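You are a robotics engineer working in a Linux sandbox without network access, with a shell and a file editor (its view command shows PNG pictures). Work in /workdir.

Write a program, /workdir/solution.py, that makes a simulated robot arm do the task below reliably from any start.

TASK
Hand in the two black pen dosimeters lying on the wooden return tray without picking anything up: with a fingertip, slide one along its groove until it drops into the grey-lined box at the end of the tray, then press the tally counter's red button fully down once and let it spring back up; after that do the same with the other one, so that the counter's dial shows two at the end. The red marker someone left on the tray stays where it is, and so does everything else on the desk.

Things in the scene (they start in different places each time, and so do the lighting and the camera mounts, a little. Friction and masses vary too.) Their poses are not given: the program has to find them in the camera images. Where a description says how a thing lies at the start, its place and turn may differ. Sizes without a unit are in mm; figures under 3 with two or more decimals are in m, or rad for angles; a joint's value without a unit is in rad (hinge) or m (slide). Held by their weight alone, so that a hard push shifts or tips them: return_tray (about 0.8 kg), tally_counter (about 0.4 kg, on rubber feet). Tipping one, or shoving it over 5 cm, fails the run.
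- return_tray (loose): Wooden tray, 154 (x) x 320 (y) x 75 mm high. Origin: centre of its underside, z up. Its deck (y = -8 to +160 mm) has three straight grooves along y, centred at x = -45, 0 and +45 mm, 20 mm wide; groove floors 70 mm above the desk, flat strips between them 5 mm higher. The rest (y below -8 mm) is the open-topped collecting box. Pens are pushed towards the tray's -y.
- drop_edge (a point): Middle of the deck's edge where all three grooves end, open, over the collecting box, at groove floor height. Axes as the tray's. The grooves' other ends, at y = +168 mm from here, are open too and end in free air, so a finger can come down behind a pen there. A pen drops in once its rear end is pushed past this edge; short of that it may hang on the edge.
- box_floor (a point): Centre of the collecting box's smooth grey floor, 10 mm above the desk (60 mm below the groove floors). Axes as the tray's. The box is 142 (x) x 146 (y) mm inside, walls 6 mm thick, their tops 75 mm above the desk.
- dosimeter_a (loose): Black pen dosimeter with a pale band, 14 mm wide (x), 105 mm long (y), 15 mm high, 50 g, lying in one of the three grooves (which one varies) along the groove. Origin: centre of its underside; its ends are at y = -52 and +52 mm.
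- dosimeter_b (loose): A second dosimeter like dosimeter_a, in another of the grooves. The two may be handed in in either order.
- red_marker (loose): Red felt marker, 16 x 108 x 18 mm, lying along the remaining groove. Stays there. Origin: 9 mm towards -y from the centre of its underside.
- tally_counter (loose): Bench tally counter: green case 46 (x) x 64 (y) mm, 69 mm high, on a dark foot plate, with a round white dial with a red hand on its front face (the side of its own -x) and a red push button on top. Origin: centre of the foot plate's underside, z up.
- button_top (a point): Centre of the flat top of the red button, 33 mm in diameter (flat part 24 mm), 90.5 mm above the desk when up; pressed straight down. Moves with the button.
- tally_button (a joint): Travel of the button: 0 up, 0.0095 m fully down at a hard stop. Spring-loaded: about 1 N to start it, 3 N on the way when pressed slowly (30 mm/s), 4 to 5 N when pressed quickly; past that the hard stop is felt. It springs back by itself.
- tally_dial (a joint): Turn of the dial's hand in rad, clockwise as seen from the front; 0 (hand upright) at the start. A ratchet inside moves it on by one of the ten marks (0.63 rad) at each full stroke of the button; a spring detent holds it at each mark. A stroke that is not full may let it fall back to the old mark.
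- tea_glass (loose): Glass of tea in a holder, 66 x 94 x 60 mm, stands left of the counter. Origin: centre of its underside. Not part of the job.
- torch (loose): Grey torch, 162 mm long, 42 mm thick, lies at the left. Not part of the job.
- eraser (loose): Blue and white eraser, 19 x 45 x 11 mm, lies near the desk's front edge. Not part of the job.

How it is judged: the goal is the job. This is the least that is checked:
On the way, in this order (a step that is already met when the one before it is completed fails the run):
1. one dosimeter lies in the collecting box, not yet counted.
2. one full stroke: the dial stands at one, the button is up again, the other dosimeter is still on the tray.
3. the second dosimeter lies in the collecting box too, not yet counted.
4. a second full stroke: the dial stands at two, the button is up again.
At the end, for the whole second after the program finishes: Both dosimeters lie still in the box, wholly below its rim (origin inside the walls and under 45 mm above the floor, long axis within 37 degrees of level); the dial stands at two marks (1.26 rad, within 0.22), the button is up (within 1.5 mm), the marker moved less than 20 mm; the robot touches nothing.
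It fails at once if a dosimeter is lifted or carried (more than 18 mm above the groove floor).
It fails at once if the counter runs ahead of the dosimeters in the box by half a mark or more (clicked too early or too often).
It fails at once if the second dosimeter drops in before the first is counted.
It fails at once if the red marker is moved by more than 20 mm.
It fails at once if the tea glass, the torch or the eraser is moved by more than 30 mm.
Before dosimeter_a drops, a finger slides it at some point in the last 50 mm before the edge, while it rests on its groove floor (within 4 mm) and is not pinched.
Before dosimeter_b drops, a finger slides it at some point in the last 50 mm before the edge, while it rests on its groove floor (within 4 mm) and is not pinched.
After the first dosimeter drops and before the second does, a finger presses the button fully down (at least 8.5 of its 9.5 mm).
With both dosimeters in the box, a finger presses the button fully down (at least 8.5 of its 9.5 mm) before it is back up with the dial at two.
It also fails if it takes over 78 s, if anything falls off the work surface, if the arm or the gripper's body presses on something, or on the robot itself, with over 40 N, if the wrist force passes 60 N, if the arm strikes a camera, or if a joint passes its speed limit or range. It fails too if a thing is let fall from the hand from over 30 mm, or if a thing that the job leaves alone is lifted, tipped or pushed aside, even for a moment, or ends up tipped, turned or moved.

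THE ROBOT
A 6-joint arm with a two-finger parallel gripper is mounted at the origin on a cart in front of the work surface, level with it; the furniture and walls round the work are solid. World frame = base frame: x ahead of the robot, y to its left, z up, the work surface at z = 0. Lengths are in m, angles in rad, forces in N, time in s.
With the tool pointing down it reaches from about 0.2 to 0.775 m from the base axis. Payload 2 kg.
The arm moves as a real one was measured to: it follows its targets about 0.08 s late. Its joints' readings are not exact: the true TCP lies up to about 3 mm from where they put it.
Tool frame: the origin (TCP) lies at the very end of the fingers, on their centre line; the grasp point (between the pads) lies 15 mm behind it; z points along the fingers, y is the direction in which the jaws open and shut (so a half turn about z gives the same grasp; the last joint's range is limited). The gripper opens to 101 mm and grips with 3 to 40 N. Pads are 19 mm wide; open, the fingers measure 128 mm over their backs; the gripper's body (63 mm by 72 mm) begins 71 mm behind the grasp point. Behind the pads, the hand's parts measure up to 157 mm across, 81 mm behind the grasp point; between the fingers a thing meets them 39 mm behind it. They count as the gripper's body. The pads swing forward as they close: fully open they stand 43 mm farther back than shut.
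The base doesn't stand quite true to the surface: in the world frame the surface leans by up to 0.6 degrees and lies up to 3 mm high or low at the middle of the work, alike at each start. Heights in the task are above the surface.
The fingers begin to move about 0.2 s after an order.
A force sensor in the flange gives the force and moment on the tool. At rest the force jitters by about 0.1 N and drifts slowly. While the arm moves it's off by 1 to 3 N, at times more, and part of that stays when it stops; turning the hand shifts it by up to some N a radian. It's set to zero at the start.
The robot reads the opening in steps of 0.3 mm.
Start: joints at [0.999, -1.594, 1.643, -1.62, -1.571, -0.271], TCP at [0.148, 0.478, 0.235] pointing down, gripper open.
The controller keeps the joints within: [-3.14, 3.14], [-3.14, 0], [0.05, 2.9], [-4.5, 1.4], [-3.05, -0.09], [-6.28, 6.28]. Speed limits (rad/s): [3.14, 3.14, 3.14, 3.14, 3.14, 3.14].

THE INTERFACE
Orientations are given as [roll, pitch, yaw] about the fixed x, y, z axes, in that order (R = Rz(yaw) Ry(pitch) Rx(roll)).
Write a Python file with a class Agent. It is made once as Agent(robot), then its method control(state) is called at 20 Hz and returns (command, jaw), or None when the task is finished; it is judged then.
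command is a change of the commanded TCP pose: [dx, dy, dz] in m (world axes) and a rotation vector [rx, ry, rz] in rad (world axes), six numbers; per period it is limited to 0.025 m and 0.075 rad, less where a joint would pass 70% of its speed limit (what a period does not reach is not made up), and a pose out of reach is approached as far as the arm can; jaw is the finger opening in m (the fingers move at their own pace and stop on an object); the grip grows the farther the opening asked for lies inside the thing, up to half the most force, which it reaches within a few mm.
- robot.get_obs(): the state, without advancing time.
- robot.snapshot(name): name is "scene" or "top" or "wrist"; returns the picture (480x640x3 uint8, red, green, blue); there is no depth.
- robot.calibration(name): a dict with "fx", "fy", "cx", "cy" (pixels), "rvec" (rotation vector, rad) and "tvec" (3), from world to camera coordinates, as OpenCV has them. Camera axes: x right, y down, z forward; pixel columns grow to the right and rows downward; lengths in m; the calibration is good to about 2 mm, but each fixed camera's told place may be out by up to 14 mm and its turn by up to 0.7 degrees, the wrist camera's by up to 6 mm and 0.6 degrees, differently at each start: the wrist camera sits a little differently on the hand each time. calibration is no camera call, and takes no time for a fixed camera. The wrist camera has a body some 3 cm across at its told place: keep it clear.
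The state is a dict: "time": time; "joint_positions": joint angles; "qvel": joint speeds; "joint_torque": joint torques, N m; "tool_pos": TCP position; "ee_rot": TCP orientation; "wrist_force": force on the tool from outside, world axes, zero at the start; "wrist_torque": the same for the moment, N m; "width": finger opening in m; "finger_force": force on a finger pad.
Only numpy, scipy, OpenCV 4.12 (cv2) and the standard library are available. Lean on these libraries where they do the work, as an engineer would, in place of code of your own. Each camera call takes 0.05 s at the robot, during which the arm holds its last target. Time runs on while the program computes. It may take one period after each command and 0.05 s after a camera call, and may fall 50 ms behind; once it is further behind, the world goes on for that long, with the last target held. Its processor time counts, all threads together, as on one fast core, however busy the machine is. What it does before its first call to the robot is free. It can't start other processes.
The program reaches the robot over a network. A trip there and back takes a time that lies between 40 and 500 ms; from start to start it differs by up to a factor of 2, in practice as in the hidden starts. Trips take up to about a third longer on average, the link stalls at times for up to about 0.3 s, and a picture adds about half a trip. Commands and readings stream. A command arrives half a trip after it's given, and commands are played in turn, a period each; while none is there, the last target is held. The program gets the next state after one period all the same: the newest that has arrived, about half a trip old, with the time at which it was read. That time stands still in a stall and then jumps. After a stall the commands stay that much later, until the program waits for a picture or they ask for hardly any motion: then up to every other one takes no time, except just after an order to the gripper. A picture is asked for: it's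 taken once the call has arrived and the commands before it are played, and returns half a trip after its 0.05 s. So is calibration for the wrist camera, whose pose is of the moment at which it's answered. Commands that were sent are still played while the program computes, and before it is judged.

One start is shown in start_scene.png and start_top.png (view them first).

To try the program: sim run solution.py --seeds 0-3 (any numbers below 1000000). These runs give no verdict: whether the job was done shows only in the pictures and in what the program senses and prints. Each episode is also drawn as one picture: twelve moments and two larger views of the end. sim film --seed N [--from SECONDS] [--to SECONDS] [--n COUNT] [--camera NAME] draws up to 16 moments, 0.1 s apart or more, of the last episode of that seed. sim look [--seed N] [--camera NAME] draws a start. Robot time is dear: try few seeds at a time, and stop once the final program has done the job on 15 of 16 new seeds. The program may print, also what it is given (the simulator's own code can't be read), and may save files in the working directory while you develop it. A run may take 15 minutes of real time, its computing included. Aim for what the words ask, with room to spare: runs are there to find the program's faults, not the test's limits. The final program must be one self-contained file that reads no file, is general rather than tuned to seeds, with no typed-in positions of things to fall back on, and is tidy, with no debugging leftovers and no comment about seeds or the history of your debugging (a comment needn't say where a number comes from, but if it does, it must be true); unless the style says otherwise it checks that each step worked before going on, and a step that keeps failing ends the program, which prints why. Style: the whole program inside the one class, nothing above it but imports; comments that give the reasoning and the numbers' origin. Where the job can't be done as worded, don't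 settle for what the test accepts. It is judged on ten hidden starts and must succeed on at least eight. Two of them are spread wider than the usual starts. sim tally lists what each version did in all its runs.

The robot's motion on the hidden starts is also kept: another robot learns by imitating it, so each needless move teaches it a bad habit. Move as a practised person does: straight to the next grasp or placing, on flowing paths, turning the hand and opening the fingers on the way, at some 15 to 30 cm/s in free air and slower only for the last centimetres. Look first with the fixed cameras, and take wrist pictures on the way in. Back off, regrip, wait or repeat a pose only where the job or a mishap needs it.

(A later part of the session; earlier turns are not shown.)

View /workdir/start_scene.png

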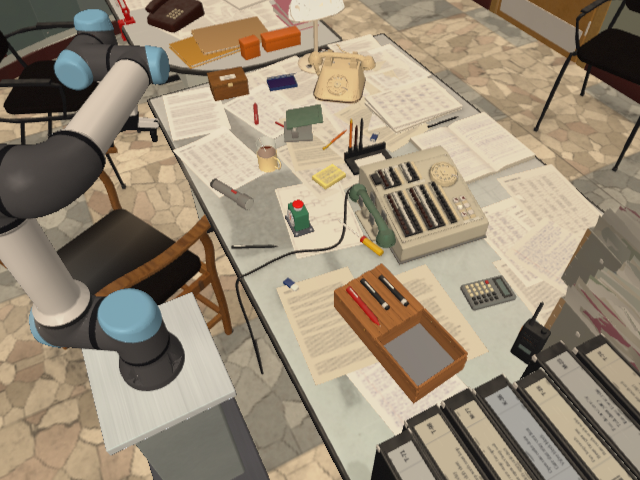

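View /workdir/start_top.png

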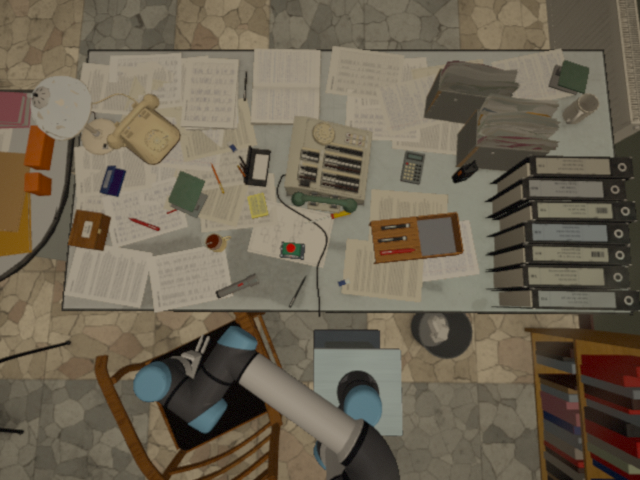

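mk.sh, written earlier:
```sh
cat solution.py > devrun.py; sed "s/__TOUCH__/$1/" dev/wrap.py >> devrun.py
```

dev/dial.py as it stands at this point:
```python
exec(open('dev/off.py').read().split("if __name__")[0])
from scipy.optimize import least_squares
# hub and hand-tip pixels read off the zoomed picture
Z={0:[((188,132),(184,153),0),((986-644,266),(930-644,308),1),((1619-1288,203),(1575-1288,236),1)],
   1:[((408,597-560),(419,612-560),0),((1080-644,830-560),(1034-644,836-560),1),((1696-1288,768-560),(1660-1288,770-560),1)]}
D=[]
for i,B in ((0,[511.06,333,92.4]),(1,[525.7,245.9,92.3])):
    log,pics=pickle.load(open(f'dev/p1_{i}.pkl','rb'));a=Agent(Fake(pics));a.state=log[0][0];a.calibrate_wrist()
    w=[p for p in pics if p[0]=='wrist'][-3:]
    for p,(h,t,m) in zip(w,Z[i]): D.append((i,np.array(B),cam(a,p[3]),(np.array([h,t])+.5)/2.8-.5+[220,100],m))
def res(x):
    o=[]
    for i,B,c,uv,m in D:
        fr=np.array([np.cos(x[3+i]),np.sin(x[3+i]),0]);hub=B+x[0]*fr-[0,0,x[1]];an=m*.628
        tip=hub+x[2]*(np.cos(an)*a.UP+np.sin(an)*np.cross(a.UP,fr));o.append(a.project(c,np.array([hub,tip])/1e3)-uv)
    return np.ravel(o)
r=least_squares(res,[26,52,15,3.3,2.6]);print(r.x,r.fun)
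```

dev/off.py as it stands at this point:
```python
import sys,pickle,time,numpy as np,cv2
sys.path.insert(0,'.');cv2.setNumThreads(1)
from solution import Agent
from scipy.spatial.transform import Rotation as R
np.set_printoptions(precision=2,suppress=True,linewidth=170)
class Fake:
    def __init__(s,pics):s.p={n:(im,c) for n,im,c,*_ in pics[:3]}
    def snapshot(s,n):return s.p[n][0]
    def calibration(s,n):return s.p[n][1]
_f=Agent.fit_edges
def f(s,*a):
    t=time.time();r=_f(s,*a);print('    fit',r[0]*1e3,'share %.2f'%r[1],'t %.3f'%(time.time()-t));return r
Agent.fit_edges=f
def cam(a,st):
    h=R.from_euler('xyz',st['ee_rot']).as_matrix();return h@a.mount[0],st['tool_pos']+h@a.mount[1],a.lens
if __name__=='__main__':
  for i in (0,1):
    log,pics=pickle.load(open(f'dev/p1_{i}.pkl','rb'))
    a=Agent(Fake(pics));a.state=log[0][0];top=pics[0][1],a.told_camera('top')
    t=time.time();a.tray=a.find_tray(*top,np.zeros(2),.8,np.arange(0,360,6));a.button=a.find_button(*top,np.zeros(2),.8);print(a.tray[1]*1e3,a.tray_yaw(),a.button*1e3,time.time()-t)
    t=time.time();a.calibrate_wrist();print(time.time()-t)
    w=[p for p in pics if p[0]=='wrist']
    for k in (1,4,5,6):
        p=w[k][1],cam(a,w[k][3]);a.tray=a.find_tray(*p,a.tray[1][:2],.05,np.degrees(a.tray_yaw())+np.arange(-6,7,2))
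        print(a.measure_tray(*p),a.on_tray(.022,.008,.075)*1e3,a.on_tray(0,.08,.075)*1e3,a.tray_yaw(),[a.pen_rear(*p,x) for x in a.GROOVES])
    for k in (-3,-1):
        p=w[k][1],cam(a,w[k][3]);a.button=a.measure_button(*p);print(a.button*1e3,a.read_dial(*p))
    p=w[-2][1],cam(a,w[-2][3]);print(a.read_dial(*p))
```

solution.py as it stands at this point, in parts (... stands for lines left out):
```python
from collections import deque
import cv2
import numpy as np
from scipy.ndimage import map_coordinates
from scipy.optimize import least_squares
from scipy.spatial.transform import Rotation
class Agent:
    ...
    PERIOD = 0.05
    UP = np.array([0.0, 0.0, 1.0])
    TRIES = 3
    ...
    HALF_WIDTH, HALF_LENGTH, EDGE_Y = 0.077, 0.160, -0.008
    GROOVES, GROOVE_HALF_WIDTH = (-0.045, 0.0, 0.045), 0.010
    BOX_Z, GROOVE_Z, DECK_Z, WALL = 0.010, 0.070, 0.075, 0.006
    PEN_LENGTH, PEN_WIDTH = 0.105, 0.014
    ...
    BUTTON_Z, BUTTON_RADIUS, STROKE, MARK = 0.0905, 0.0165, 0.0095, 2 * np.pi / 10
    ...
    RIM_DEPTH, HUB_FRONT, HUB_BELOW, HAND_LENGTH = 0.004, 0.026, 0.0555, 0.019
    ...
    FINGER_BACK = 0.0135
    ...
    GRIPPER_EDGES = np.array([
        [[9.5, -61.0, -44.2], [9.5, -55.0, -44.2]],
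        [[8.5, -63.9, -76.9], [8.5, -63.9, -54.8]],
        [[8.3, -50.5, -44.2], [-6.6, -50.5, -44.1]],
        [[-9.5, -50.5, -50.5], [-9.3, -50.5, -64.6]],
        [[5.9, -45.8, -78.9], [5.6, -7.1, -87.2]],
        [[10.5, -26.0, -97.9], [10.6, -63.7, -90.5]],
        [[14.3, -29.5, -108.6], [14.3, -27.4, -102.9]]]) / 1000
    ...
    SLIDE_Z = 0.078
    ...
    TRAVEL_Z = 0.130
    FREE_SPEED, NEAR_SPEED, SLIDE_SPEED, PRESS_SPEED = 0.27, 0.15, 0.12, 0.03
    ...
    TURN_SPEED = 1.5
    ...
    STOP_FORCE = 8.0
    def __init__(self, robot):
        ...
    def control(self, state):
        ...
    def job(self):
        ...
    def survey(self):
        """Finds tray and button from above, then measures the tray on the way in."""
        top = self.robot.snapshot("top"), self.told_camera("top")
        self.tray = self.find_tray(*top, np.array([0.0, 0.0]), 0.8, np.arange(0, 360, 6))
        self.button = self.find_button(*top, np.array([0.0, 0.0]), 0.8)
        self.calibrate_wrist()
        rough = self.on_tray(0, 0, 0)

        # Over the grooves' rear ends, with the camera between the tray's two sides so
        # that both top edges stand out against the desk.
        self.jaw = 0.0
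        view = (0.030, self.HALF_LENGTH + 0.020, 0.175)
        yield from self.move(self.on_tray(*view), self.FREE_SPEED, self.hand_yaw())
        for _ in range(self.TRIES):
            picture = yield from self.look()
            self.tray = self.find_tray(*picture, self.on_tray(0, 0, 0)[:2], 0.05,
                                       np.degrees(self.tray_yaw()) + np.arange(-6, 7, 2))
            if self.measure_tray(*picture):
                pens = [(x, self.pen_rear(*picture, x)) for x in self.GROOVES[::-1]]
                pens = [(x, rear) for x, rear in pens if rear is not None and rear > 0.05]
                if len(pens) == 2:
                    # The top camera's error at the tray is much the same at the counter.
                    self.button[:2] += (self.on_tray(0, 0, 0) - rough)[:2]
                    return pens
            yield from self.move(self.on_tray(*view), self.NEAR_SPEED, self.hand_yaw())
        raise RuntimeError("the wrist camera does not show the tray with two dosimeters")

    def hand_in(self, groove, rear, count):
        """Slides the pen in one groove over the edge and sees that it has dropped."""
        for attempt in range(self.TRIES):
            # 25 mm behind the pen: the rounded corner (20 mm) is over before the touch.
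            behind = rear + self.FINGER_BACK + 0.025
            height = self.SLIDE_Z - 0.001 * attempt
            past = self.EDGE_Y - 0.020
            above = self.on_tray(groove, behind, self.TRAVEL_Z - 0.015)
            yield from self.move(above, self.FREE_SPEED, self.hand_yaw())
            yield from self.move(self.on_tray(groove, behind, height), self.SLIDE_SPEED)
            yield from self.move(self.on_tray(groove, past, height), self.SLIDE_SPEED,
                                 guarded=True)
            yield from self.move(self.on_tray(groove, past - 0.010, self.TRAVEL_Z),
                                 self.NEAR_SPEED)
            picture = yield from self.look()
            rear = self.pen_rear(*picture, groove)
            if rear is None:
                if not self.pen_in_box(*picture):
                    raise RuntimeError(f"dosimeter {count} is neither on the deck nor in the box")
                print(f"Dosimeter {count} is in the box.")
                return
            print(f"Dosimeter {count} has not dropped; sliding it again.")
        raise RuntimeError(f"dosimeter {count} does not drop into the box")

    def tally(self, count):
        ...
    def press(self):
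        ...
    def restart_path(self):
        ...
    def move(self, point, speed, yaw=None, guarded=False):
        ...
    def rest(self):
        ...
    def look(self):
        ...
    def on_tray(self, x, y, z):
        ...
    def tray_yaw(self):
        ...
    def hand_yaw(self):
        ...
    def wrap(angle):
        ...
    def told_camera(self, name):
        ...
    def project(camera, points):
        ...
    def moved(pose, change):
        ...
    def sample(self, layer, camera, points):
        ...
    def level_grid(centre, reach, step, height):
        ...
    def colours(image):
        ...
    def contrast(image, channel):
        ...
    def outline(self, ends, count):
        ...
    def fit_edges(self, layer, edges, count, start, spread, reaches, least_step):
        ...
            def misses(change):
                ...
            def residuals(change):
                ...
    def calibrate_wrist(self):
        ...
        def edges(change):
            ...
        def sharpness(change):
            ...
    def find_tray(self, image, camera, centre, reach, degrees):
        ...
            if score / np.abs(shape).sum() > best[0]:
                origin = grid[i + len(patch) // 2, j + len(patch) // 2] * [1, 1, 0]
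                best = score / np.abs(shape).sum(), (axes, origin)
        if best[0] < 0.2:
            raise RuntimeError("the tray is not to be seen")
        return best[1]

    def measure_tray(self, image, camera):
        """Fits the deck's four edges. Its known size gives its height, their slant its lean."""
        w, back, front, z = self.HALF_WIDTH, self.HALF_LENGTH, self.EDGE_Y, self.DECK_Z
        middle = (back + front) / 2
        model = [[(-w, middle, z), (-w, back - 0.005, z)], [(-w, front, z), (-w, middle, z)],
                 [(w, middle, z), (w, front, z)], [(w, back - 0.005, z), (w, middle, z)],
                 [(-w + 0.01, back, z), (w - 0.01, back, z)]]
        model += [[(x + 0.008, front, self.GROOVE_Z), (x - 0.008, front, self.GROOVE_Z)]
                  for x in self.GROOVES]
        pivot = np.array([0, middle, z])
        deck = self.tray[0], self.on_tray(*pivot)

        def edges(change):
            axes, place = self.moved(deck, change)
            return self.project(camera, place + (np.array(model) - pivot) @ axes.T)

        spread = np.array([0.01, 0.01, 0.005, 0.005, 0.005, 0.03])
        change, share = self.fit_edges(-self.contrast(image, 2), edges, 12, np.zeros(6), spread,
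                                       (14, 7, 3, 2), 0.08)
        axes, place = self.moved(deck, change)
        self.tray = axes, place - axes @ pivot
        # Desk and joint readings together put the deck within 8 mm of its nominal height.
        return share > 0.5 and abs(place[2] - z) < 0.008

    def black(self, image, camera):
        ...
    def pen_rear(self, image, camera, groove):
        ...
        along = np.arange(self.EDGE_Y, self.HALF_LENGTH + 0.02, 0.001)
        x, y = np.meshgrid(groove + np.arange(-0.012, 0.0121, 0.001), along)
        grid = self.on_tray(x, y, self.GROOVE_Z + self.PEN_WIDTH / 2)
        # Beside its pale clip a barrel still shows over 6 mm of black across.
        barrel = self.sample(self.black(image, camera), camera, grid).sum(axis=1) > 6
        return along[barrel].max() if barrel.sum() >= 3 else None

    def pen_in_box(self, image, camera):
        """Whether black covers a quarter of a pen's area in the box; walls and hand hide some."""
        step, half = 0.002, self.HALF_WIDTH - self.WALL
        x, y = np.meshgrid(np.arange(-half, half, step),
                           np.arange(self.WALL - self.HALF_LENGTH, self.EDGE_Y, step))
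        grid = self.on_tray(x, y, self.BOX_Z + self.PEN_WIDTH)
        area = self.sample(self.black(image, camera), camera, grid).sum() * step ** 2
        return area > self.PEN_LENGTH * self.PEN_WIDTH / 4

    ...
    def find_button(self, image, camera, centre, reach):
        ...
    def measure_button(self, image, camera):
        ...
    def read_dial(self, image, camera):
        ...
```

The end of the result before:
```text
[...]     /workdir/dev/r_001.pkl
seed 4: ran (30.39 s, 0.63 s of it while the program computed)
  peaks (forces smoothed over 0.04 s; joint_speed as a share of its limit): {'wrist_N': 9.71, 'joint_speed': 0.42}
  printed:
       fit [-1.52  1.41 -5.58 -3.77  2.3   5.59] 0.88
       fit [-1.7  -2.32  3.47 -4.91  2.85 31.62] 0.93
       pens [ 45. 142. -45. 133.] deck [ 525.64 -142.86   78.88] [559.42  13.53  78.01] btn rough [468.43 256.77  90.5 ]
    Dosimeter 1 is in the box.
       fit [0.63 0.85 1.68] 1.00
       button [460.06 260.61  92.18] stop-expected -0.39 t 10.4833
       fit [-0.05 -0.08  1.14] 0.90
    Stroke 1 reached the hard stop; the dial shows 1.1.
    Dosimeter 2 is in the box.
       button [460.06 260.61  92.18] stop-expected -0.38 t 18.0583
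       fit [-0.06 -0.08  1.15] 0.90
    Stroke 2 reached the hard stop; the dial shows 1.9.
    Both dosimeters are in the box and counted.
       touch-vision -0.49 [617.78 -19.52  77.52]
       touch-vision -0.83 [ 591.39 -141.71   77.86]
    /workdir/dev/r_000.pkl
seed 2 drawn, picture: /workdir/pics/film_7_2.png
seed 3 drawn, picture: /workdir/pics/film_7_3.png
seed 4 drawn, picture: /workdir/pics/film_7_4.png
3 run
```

```bash
cd /workdir; cat > dev/v.py <<'E'
import pickle,sys,numpy as np,cv2
rows=[]
for n in sys.argv[1:]:
    L=pickle.load(open(f'dev/r_{int(n):03d}.pkl','rb'))
    w=[p[0][...,::-1] for p in L['looks']][:6]
    while len(w)<6:w.append(w[0]*0)
    rows+=[np.hstack(w[:3]),np.hstack(w[3:])]
cv2.imwrite('dev/m.png',np.vstack(rows))
E
python3 dev/v.py 2 1
cat > dev/e.py <<'E'
exec(open('dev/off.py').read().split("if __name__")[0])
from scipy.ndimage import map_coordinates
for n in (2,1,0):
    L=pickle.load(open(f'dev/r_{n:03d}.pkl','rb'));a=Agent(None);a.tray=L['tray'];im,c=L['looks'][0]
    lay=a.contrast(im,2)
    print(n)
    for sg in (-1,1):
        out=[]
        for y in np.arange(-.02,.16,.015):
            xs=np.arange(.072,.082,.0001);X,Y=np.meshgrid(sg*xs,y+np.arange(-.005,.005,.001))
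            u=a.project(c,a.on_tray(X,Y,.075));p=map_coordinates(lay,u[...,::-1].transpose(2,0,1),order=1).mean(0)
            m=(p[:25].mean()+p[-25:].mean())/2;out.append(72+((p-p[-25:].mean())/(p[:25].mean()-p[-25:].mean())).clip(0,1).sum()/10)
        print(np.array(out))
E
python3 dev/e.py
```

View /workdir/dev/m.png

```text
2
[  nan 76.74 76.9  76.97 77.06 77.04 77.08 77.14 76.94 77.01 77.13 77.19]
[77.09 76.65 76.78 77.05 76.92 76.84 76.97 77.   77.02 77.05 77.08 77.1 ]
1
[76.67 76.75 76.86 76.86 76.87 76.89 76.93 76.98 77.03 77.12 77.17 77.19]
[77.08 76.7  76.72 76.66 76.73 76.87 76.93 76.87 76.81 77.02 77.09 77.09]
0
[75.19 77.01 76.98 76.94 76.99 76.99 77.03 77.19 77.14 77.09 77.09 77.2 ]
[77.07 76.78 77.12 76.89 76.68 76.71 76.79 76.89 77.   77.12 77.1  77.23]
/workdir/dev/e.py:12: RuntimeWarning: invalid value encountered in divide
  m=(p[:25].mean()+p[-25:].mean())/2;out.append(72+((p-p[-25:].mean())/(p[:25].mean()-p[-25:].mean())).clip(0,1).sum()/10)
```

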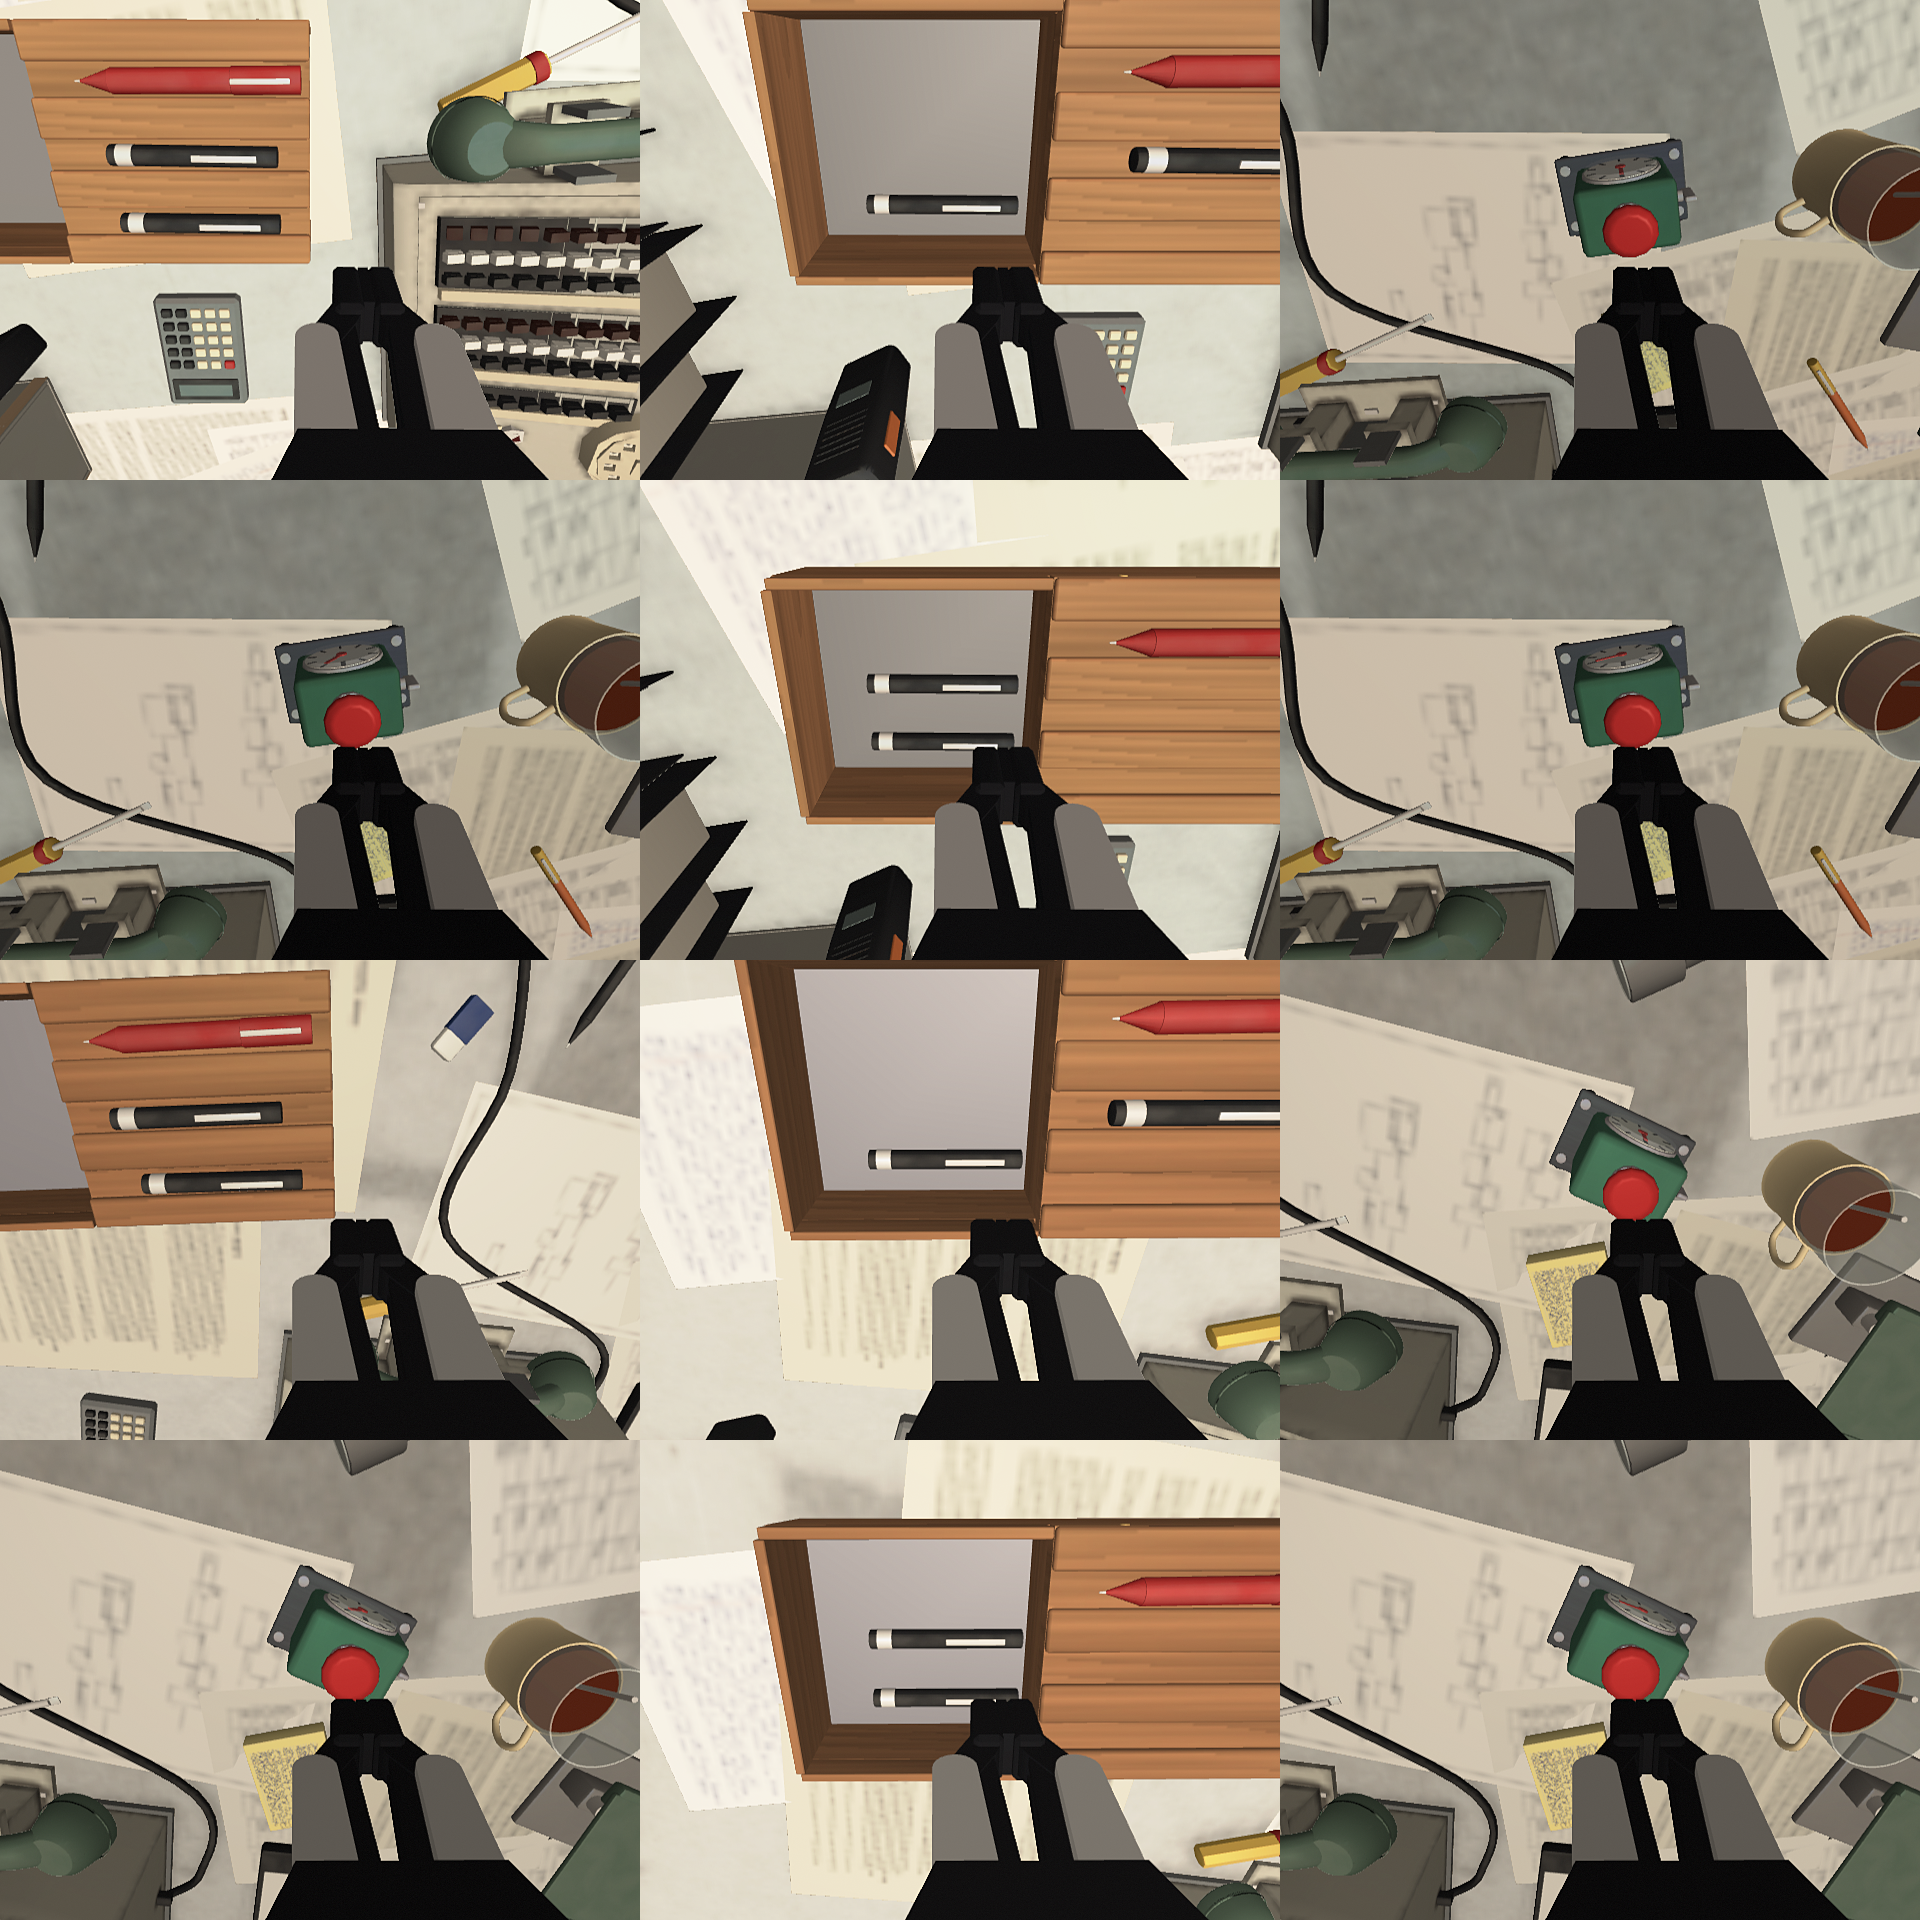

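```bash
cd /workdir; python3 - <<'E'
s=open('solution.py').read()
old=s[s.index("    def measure_tray("):s.index("        pivot = np.array")]
new='''    def measure_tray(self, image, camera):
        """Fits the deck's sides and rear end. Its known width gives its height and lean."""
        w, back, front, z = self.HALF_WIDTH, self.HALF_LENGTH, self.EDGE_Y, self.DECK_Z
        middle = (back + front) / 2
        # From outside the tray the near side's outline is its foot, not its top.
        near = z if ((camera[1] - self.tray[1]) @ self.tray[0])[0] > -w else 0.0
        model = [[(-w, front, near), (-w, back - 0.005, near)],
                 [(-w + 0.005, back, z), (w - 0.005, back, z)],
                 [(w, back - 0.005, z), (w, front, z)]]
'''
s=s.replace(old,new).replace("edges, 12, np.zeros(6), spread","edges, 30, np.zeros(6), spread")
open('solution.py','w').write(s)
E
cat > dev/e.py <<'E'
exec(open('dev/off.py').read().split("if __name__")[0])
T=np.array([[677.28,-101.98,77.98],[651.05,-224.19,78.43],[475.75,-8.49,77.03],[480.25,-133.42,77.47],[617.78,-19.52,77.52],[591.39,-141.71,77.86],[560.45,-200.7,78.03]])
A=np.c_[T[:,:2],np.ones(7)];k=np.linalg.lstsq(A,T[:,2],rcond=None)[0];print(k*[1e3,1e3,1],A@k-T[:,2])
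import glob
for f_ in sorted(glob.glob('dev/r_*.pkl')):
    L=pickle.load(open(f_,'rb'));a=Agent(None);a.tray=L['tray'];im,c=L['looks'][0];a.mount=L['mount'];a.lens=L['lens']
    a.tray=a.find_tray(im,c,a.tray[1][:2]+.011,.05,np.degrees(a.tray_yaw())+np.arange(-5,7,2));ok=a.measure_tray(im,c)
    P=np.array([a.on_tray(x,y,.075) for x in(-.045,.045) for y in (.15,0)])*1e3
    print(f_,ok,P[:,2]-np.c_[P[:,:2],np.ones(4)]@k,'cam',((c[1]-a.tray[1])@a.tray[0])*1e3)
E
python3 dev/e.py
cat > dev/h.py <<'E'
exec(open('dev/off.py').read().split("if __name__")[0])
log,pics=pickle.load(open('dev/p1_0.pkl','rb'));a=Agent(Fake(pics))
L=pickle.load(open('dev/r_002.pkl','rb'));im,c=L['looks'][0]
out=[]
for z in (0.03,0.06,0.09,0.12):
    g=a.level_grid((.72,.12),.2,.001,z)[::-1,::-1]
    out.append(np.dstack([a.sample(pics[0][1][...,1],a.told_camera('top'),g)*1.2,a.sample(pics[1][1][...,1],a.told_camera('scene'),g),a.sample(im[...,1],c,g)]))
cv2.imwrite('dev/z.png',np.hstack(out).clip(0,255))
E
python3 dev/h.py
```

View /workdir/dev/z.png

View /workdir/pics/film_7_2.png

```text
[ 3.2  -3.84 75.45] [ 0.03 -0.03 -0.02  0.03 -0.02  0.03 -0.01]
    fit [  2.03  -1.17   0.52   1.06  -0.2  -15.28] share 0.98 t 0.016
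dev/r_000.pkl True [-1.45 -2.08 -1.81 -2.43] cam [-83.74 169.56 353.26]
    fit [  0.82   0.4    0.27  -2.9   -0.05 -15.65] share 1.00 t 0.013
dev/r_001.pkl True [-1.7  -1.86 -1.99 -2.15] cam [-56.23 149.58 346.67]
    fit [-1.29  0.74  1.52 -6.17  1.34 19.55] share 1.00 t 0.014
dev/r_002.pkl True [-1.66 -1.17 -2.01 -1.52] cam [-60.89 163.48 348.24]
[ WARN:0@0.593] global loadsave.cpp:1063 imwrite_ Unsupported depth image for selected encoder is fallbacked to CV_8U.
```

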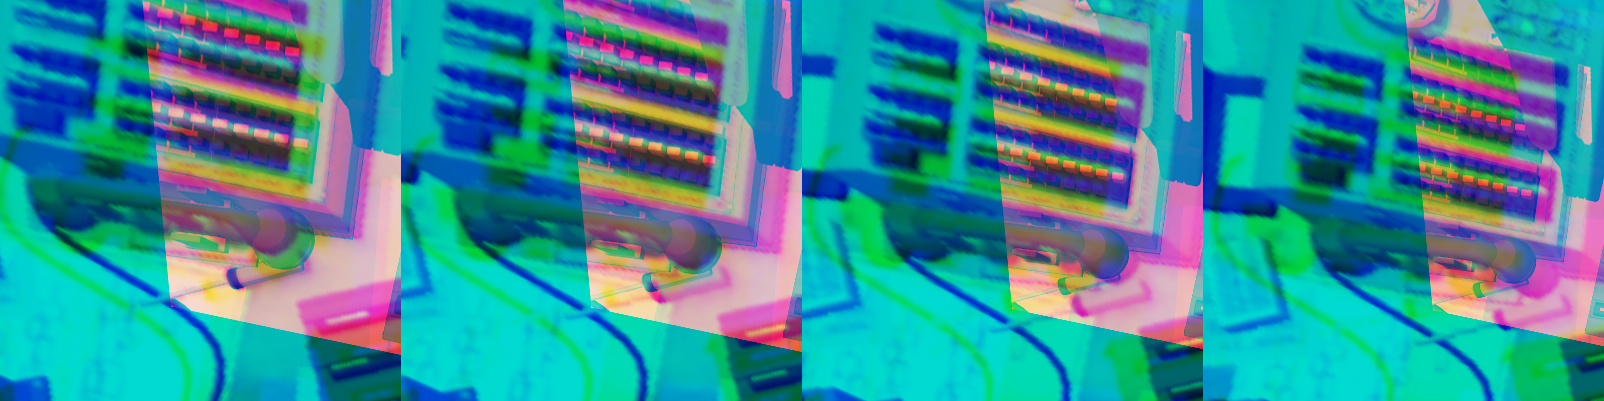

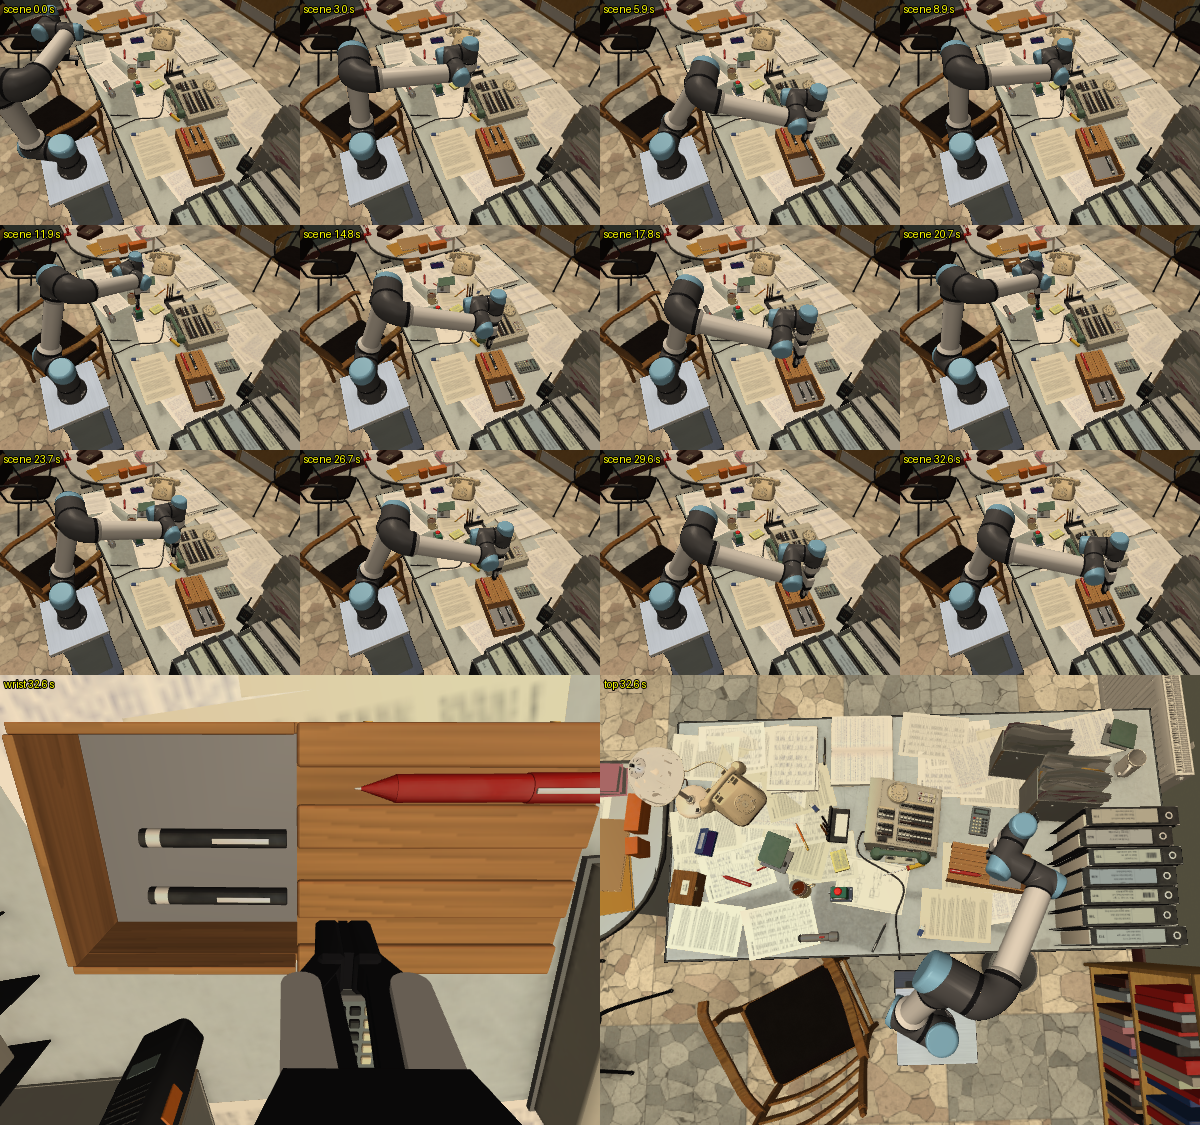

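```bash
cd /workdir; python3 - <<'E'
s=open('solution.py').read()
def rep(a,b):
    global s
    assert s.count(a)==1,a
    s=s.replace(a,b)
rep('''        w, back, front, z = self.HALF_WIDTH, self.HALF_LENGTH, self.EDGE_Y, self.DECK_Z
''','''        # The outline shows 0.5 mm inside the true sides (found by touching the deck).
        w, back, front, z = self.HALF_WIDTH - 0.0005, self.HALF_LENGTH, self.EDGE_Y, self.DECK_Z
''')
rep('''        # Over the grooves' rear ends, with the camera between the tray's two sides so
        # that both top edges stand out against the desk.
''','''        # Over the grooves' rear ends, where the whole deck is in the picture even if the
        # top camera is 30 mm out. The fingers shut on the way.
''')
rep("view = (0.030, self.HALF_LENGTH + 0.020, 0.175)","view = (0.012, self.HALF_LENGTH + 0.015, 0.175)")
rep("self.TRAVEL_Z - 0.015","self.TRAVEL_Z - 0.010")
rep("self.pen_in_box(*picture)","self.pen_in_box(*picture, groove)")
old=s[s.index("    def pen_in_box("):s.index("        grid = self.on_tray(x, y, self.BOX_Z")]
rep(old,'''    def pen_in_box(self, image, camera, groove):
        """Whether a pen lies in the box, nearer to this groove's line than the next groove's."""
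        step, half = 0.002, self.HALF_WIDTH - self.WALL
        x, y = np.meshgrid(np.arange(max(groove - 0.035, -half), min(groove + 0.035, half), step),
                           np.arange(self.WALL - self.HALF_LENGTH, self.EDGE_Y, step))
''')
rep('''        return area > self.PEN_LENGTH * self.PEN_WIDTH / 4''','''        # Clip and band are pale, and the box's near wall may hide half of the barrel.
        return area > self.PEN_LENGTH * self.PEN_WIDTH / 6''')
open('solution.py','w').write(s)
E
python3 dev/v.py 0; cp dev/m.png dev/z.png; sh dev/mk.sh False; sim run devrun.py --seeds 5-12 | grep -v drawn; python3 dev/e.py | grep -v fit
```

View /workdir/dev/z.png

```text
seed 5: ran (19.92 s, 0.27 s of it while the program computed)
  peaks (forces smoothed over 0.04 s; joint_speed as a share of its limit): {'wrist_N': 11.41, 'joint_speed': 0.47}
  printed:
       fit [-4.52 -0.13 -3.79  1.09  0.28 -2.64] 0.94
       fit [-0.32 -0.86  1.91 -1.86  0.27 -5.54] 0.98
       pens [  0. 147. -45. 134.] deck [ 499.26 -100.82   77.05] [516.86  58.21  76.75] btn rough [577.24 261.04  90.5 ]
    Dosimeter 1 is in the box.
       fit [-0.3  -0.68  2.23] 1.00
       button [570.93 266.37  92.73] stop-expected -0.63 t 9.9917
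       fit [0.11 0.05 1.21] 0.86
    Stroke 1 reached the hard stop; the dial shows 1.1.
    Dosimeter 2 is in the box.
       button [570.93 266.37  92.73] stop-expected -0.64 t 17.6167
       fit [0.09 0.04 1.19] 0.86
    Stroke 2 reached the hard stop; the dial shows 1.9.
    Both dosimeters are in the box and counted.
    /workdir/dev/r_005.pkl
seed 6: ran (24.77 s, 0.41 s of it while the program computed)
  peaks (forces smoothed over 0.04 s; joint_speed as a share of its limit): {'wrist_N': 12.79, 'joint_speed': 0.45}
  printed:
       fit [-1.54 -0.57  3.49 -3.99  2.38  3.37] 0.93
       fit [  1.32  -3.79   2.42  -3.7    0.56 -30.66] 1.00
       pens [ 45. 147.   0. 128.] deck [ 529.   -258.67   77.7 ] [539.48 -99.02  77.11] btn rough [367.95 436.05  90.5 ]
    Dosimeter 1 is in the box.
       fit [-1.15 -0.32  1.79] 0.96
       button [372.8  438.73  92.29] stop-expected -0.58 t 12.1917
       fit [-0.22 -0.23  2.25] 0.94
    Stroke 1 reached the hard stop; the dial shows 1.1.
    Dosimeter 2 is in the box.
       button [372.8  438.73  92.29] stop-expected -0.56 t 22.45
       fit [-0.31 -0.13  2.1 ] 0.97
    Stroke 2 reached the hard stop; the dial shows 1.9.
    Both dosimeters are in the box and counted.
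    /workdir/dev/r_006.pkl
seed 7: ran (22.57 s, 0.47 s of it while the program computed)
  peaks (forces smoothed over 0.04 s; joint_speed as a share of its limit): {'wrist_N': 18.34, 'joint_speed': 0.46}
  printed:
       fit [-1.64  3.75  0.18 -0.03  7.46  7.19] 0.91
       fit [ 0.81 -1.58  2.23 -3.72  0.57  0.38] 1.00
       pens [ 45. 135.   0. 135.] deck [ 485.83 -191.58   77.51] [508.04 -33.13  76.91] btn rough [505.79 448.14  90.5 ]
    Dosimeter 1 is in the box.
       fit [ 0.96 -0.41  0.57] 0.82
       button [512.75 450.74  91.07] stop-expected 0.71 t 10.7417
       fit [-0.4  -0.04  1.81] 0.89
    Stroke 1 reached the hard stop; the dial shows 1.1.
    Dosimeter 2 is in the box.
       button [512.75 450.74  91.07] stop-expected 0.93 t 20.2083
       fit [-0.6  -0.05  1.91] 0.93
    Stroke 2 reached the hard stop; the dial shows 1.8.
    Both dosimeters are in the box and counted.
    /workdir/dev/r_004.pkl
seed 8: ran (6.47 s, 0.38 s of it while the program computed)
  peaks (forces smoothed over 0.04 s; joint_speed as a share of its limit): {'wrist_N': 2.29, 'joint_speed': 0.49}
  printed:
       fit [ 0.17  3.91  0.56  4.95  3.61 -2.23] 0.85
       fit [-2.69  0.93  2.09 -2.97 -0.08  2.76] 0.98
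       fit [-0.7   0.64  1.81 -2.45 -0.11 -3.31] 1.00
       fit [ 0.12  0.19  1.82 -0.25  0.19  0.81] 1.00
    Giving up: the wrist camera does not show the tray with two dosimeters
    /workdir/dev/r_003.pkl
seed 9: ran (21.59 s, 0.39 s of it while the program computed)
  peaks (forces smoothed over 0.04 s; joint_speed as a share of its limit): {'wrist_N': 11.08, 'joint_speed': 0.47}
  printed:
       fit [-0.37 -0.58  1.33  1.32 -4.8   2.68] 0.90
       fit [-2.42 -0.93  2.53 -3.28 -0.6  -3.94] 1.00
       pens [  0. 135. -45. 145.] deck [ 522.29 -250.97   77.78] [500.64 -92.45  77.25] btn rough [581.33 242.78  90.5 ]
    Dosimeter 1 is in the box.
       fit [-2.11 -1.14  2.11] 0.97
       button [579.22 241.65  92.61] stop-expected -0.47 t 10.75
       fit [-0.03 -0.06  1.69] 0.89
    Stroke 1 reached the hard stop; the dial shows 1.1.
    Dosimeter 2 is in the box.
       button [579.22 241.65  92.61] stop-expected -0.50 t 19.2917
       fit [-0.02  0.04  1.55] 0.94
    Stroke 2 reached the hard stop; the dial shows 1.9.
    Both dosimeters are in the box and counted.
    /workdir/dev/r_007.pkl
seed 10: ran (22.89 s, 0.48 s of it while the program computed)
  peaks (forces smoothed over 0.04 s; joint_speed as a share of its limit): {'wrist_N': 12.26, 'joint_speed': 0.43}
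  printed:
       fit [ 2.94  4.67 -3.16 -6.27  1.89  2.42] 0.91
       fit [ 1.01 -2.05  2.47 -2.48  0.59 -2.75] 0.97
       pens [ 45. 141.   0. 146.] deck [ 510.81 -242.01   77.67] [539.03 -84.52  77.26] btn rough [494.76 320.8   90.5 ]
    Dosimeter 1 is in the box.
       fit [-0.21  0.39  2.12] 1.00
       button [488.56 327.18  92.62] stop-expected -0.73 t 11.5083
       fit [-0.12 -0.11  2.11] 0.97
    Stroke 1 reached the hard stop; the dial shows 1.1.
    Dosimeter 2 is in the box.
       button [488.56 327.18  92.62] stop-expected -0.75 t 20.5583
       fit [ 0.01 -0.09  1.8 ] 0.97
    Stroke 2 reached the hard stop; the dial shows 1.8.
    Both dosimeters are in the box and counted.
    /workdir/dev/r_008.pkl
seed 11: ran (24.06 s, 0.27 s of it while the program computed)
  peaks (forces smoothed over 0.04 s; joint_speed as a share of its limit): {'wrist_N': 10.83, 'joint_speed': 0.47}
  printed:
       fit [ 3.95  0.85 -2.08  7.87  2.17  1.44] 0.91
       fit [ 1.4  -2.74  2.   -3.33  1.05  5.41] 1.00
       pens [ 45. 131. -45. 146.] deck [ 416.8  -262.83   77.27] [ 454.66 -107.38   76.71] btn rough [517.72 407.92  90.5 ]
    Dosimeter 1 is in the box.
       fit [0.24 1.19 2.51] 0.99
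       button [517.96 412.11  93.01] stop-expected -1.02 t 11.6333
       fit [-0.33 -0.05  2.81] 0.97
    Stroke 1 reached the hard stop; the dial shows 1.1.
    Dosimeter 2 is in the box.
       button [517.96 412.11  93.01] stop-expected -1.03 t 21.7917
       fit [-0.21 -0.08  2.78] 0.96
    Stroke 2 reached the hard stop; the dial shows 1.7.
    Both dosimeters are in the box and counted.
    /workdir/dev/r_010.pkl
seed 12: ran (21.62 s, 0.51 s of it while the program computed)
  peaks (forces smoothed over 0.04 s; joint_speed as a share of its limit): {'wrist_N': 10.38, 'joint_speed': 0.44}
  printed:
       fit [-3.52  0.99  2.62 -4.73  2.31 -3.42] 0.95
       fit [ -1.69  -2.64   2.58  -3.46   0.38 -22.38] 0.94
       pens [ 45. 161. -45. 160.] deck [ 496.63 -207.38   77.84] [522.43 -49.48  77.29] btn rough [586.59 282.36  90.5 ]
    Dosimeter 1 is in the box.
       fit [-1.77  0.01  1.87] 1.00
       button [584.83 288.36  92.37] stop-expected -0.24 t 10.5667
       fit [ 0.02 -0.03  1.32] 0.93
    Stroke 1 reached the hard stop; the dial shows 1.0.
    Dosimeter 2 is in the box.
       button [584.83 288.36  92.37] stop-expected -0.24 t 19.225
       fit [ 0.02 -0.03  1.33] 0.93
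    Stroke 2 reached the hard stop; the dial shows 1.8.
    Both dosimeters are in the box and counted.
    /workdir/dev/r_009.pkl
8 run
[ 3.2  -3.84 75.45] [ 0.03 -0.03 -0.02  0.03 -0.02  0.03 -0.01]
dev/r_000.pkl True [ 0.34 -0.29 -0.03 -0.66] cam [-83.24 169.51 351.47]
dev/r_001.pkl True [ 0.08 -0.1  -0.2  -0.38] cam [-55.84 149.69 344.89]
dev/r_002.pkl True [ 0.11  0.6  -0.24  0.26] cam [-60.46 163.44 346.48]
dev/r_003.pkl True [0.54 0.3  0.3  0.06] cam [-76.05 153.69 346.08]
dev/r_004.pkl True [-0.12 -0.06 -0.46 -0.4 ] cam [-83.27 155.66 346.16]
dev/r_005.pkl True [ 0.02 -0.22 -0.31 -0.55] cam [-84.61 157.94 350.29]
dev/r_006.pkl True [-0.28 -0.26 -0.62 -0.61] cam [-90.79 145.18 342.55]
dev/r_007.pkl True [-0.06 -0.19 -0.28 -0.42] cam [-64.83 158.93 344.68]
dev/r_008.pkl True [-0.07 -0.17 -0.42 -0.53] cam [-89.09 171.16 349.14]
dev/r_009.pkl True [ 0.14  0.17 -0.19 -0.16] cam [-76.84 174.27 343.39]
dev/r_010.pkl True [-0.41 -0.34 -0.79 -0.72] cam [-108.92  149.72  348.63]
```

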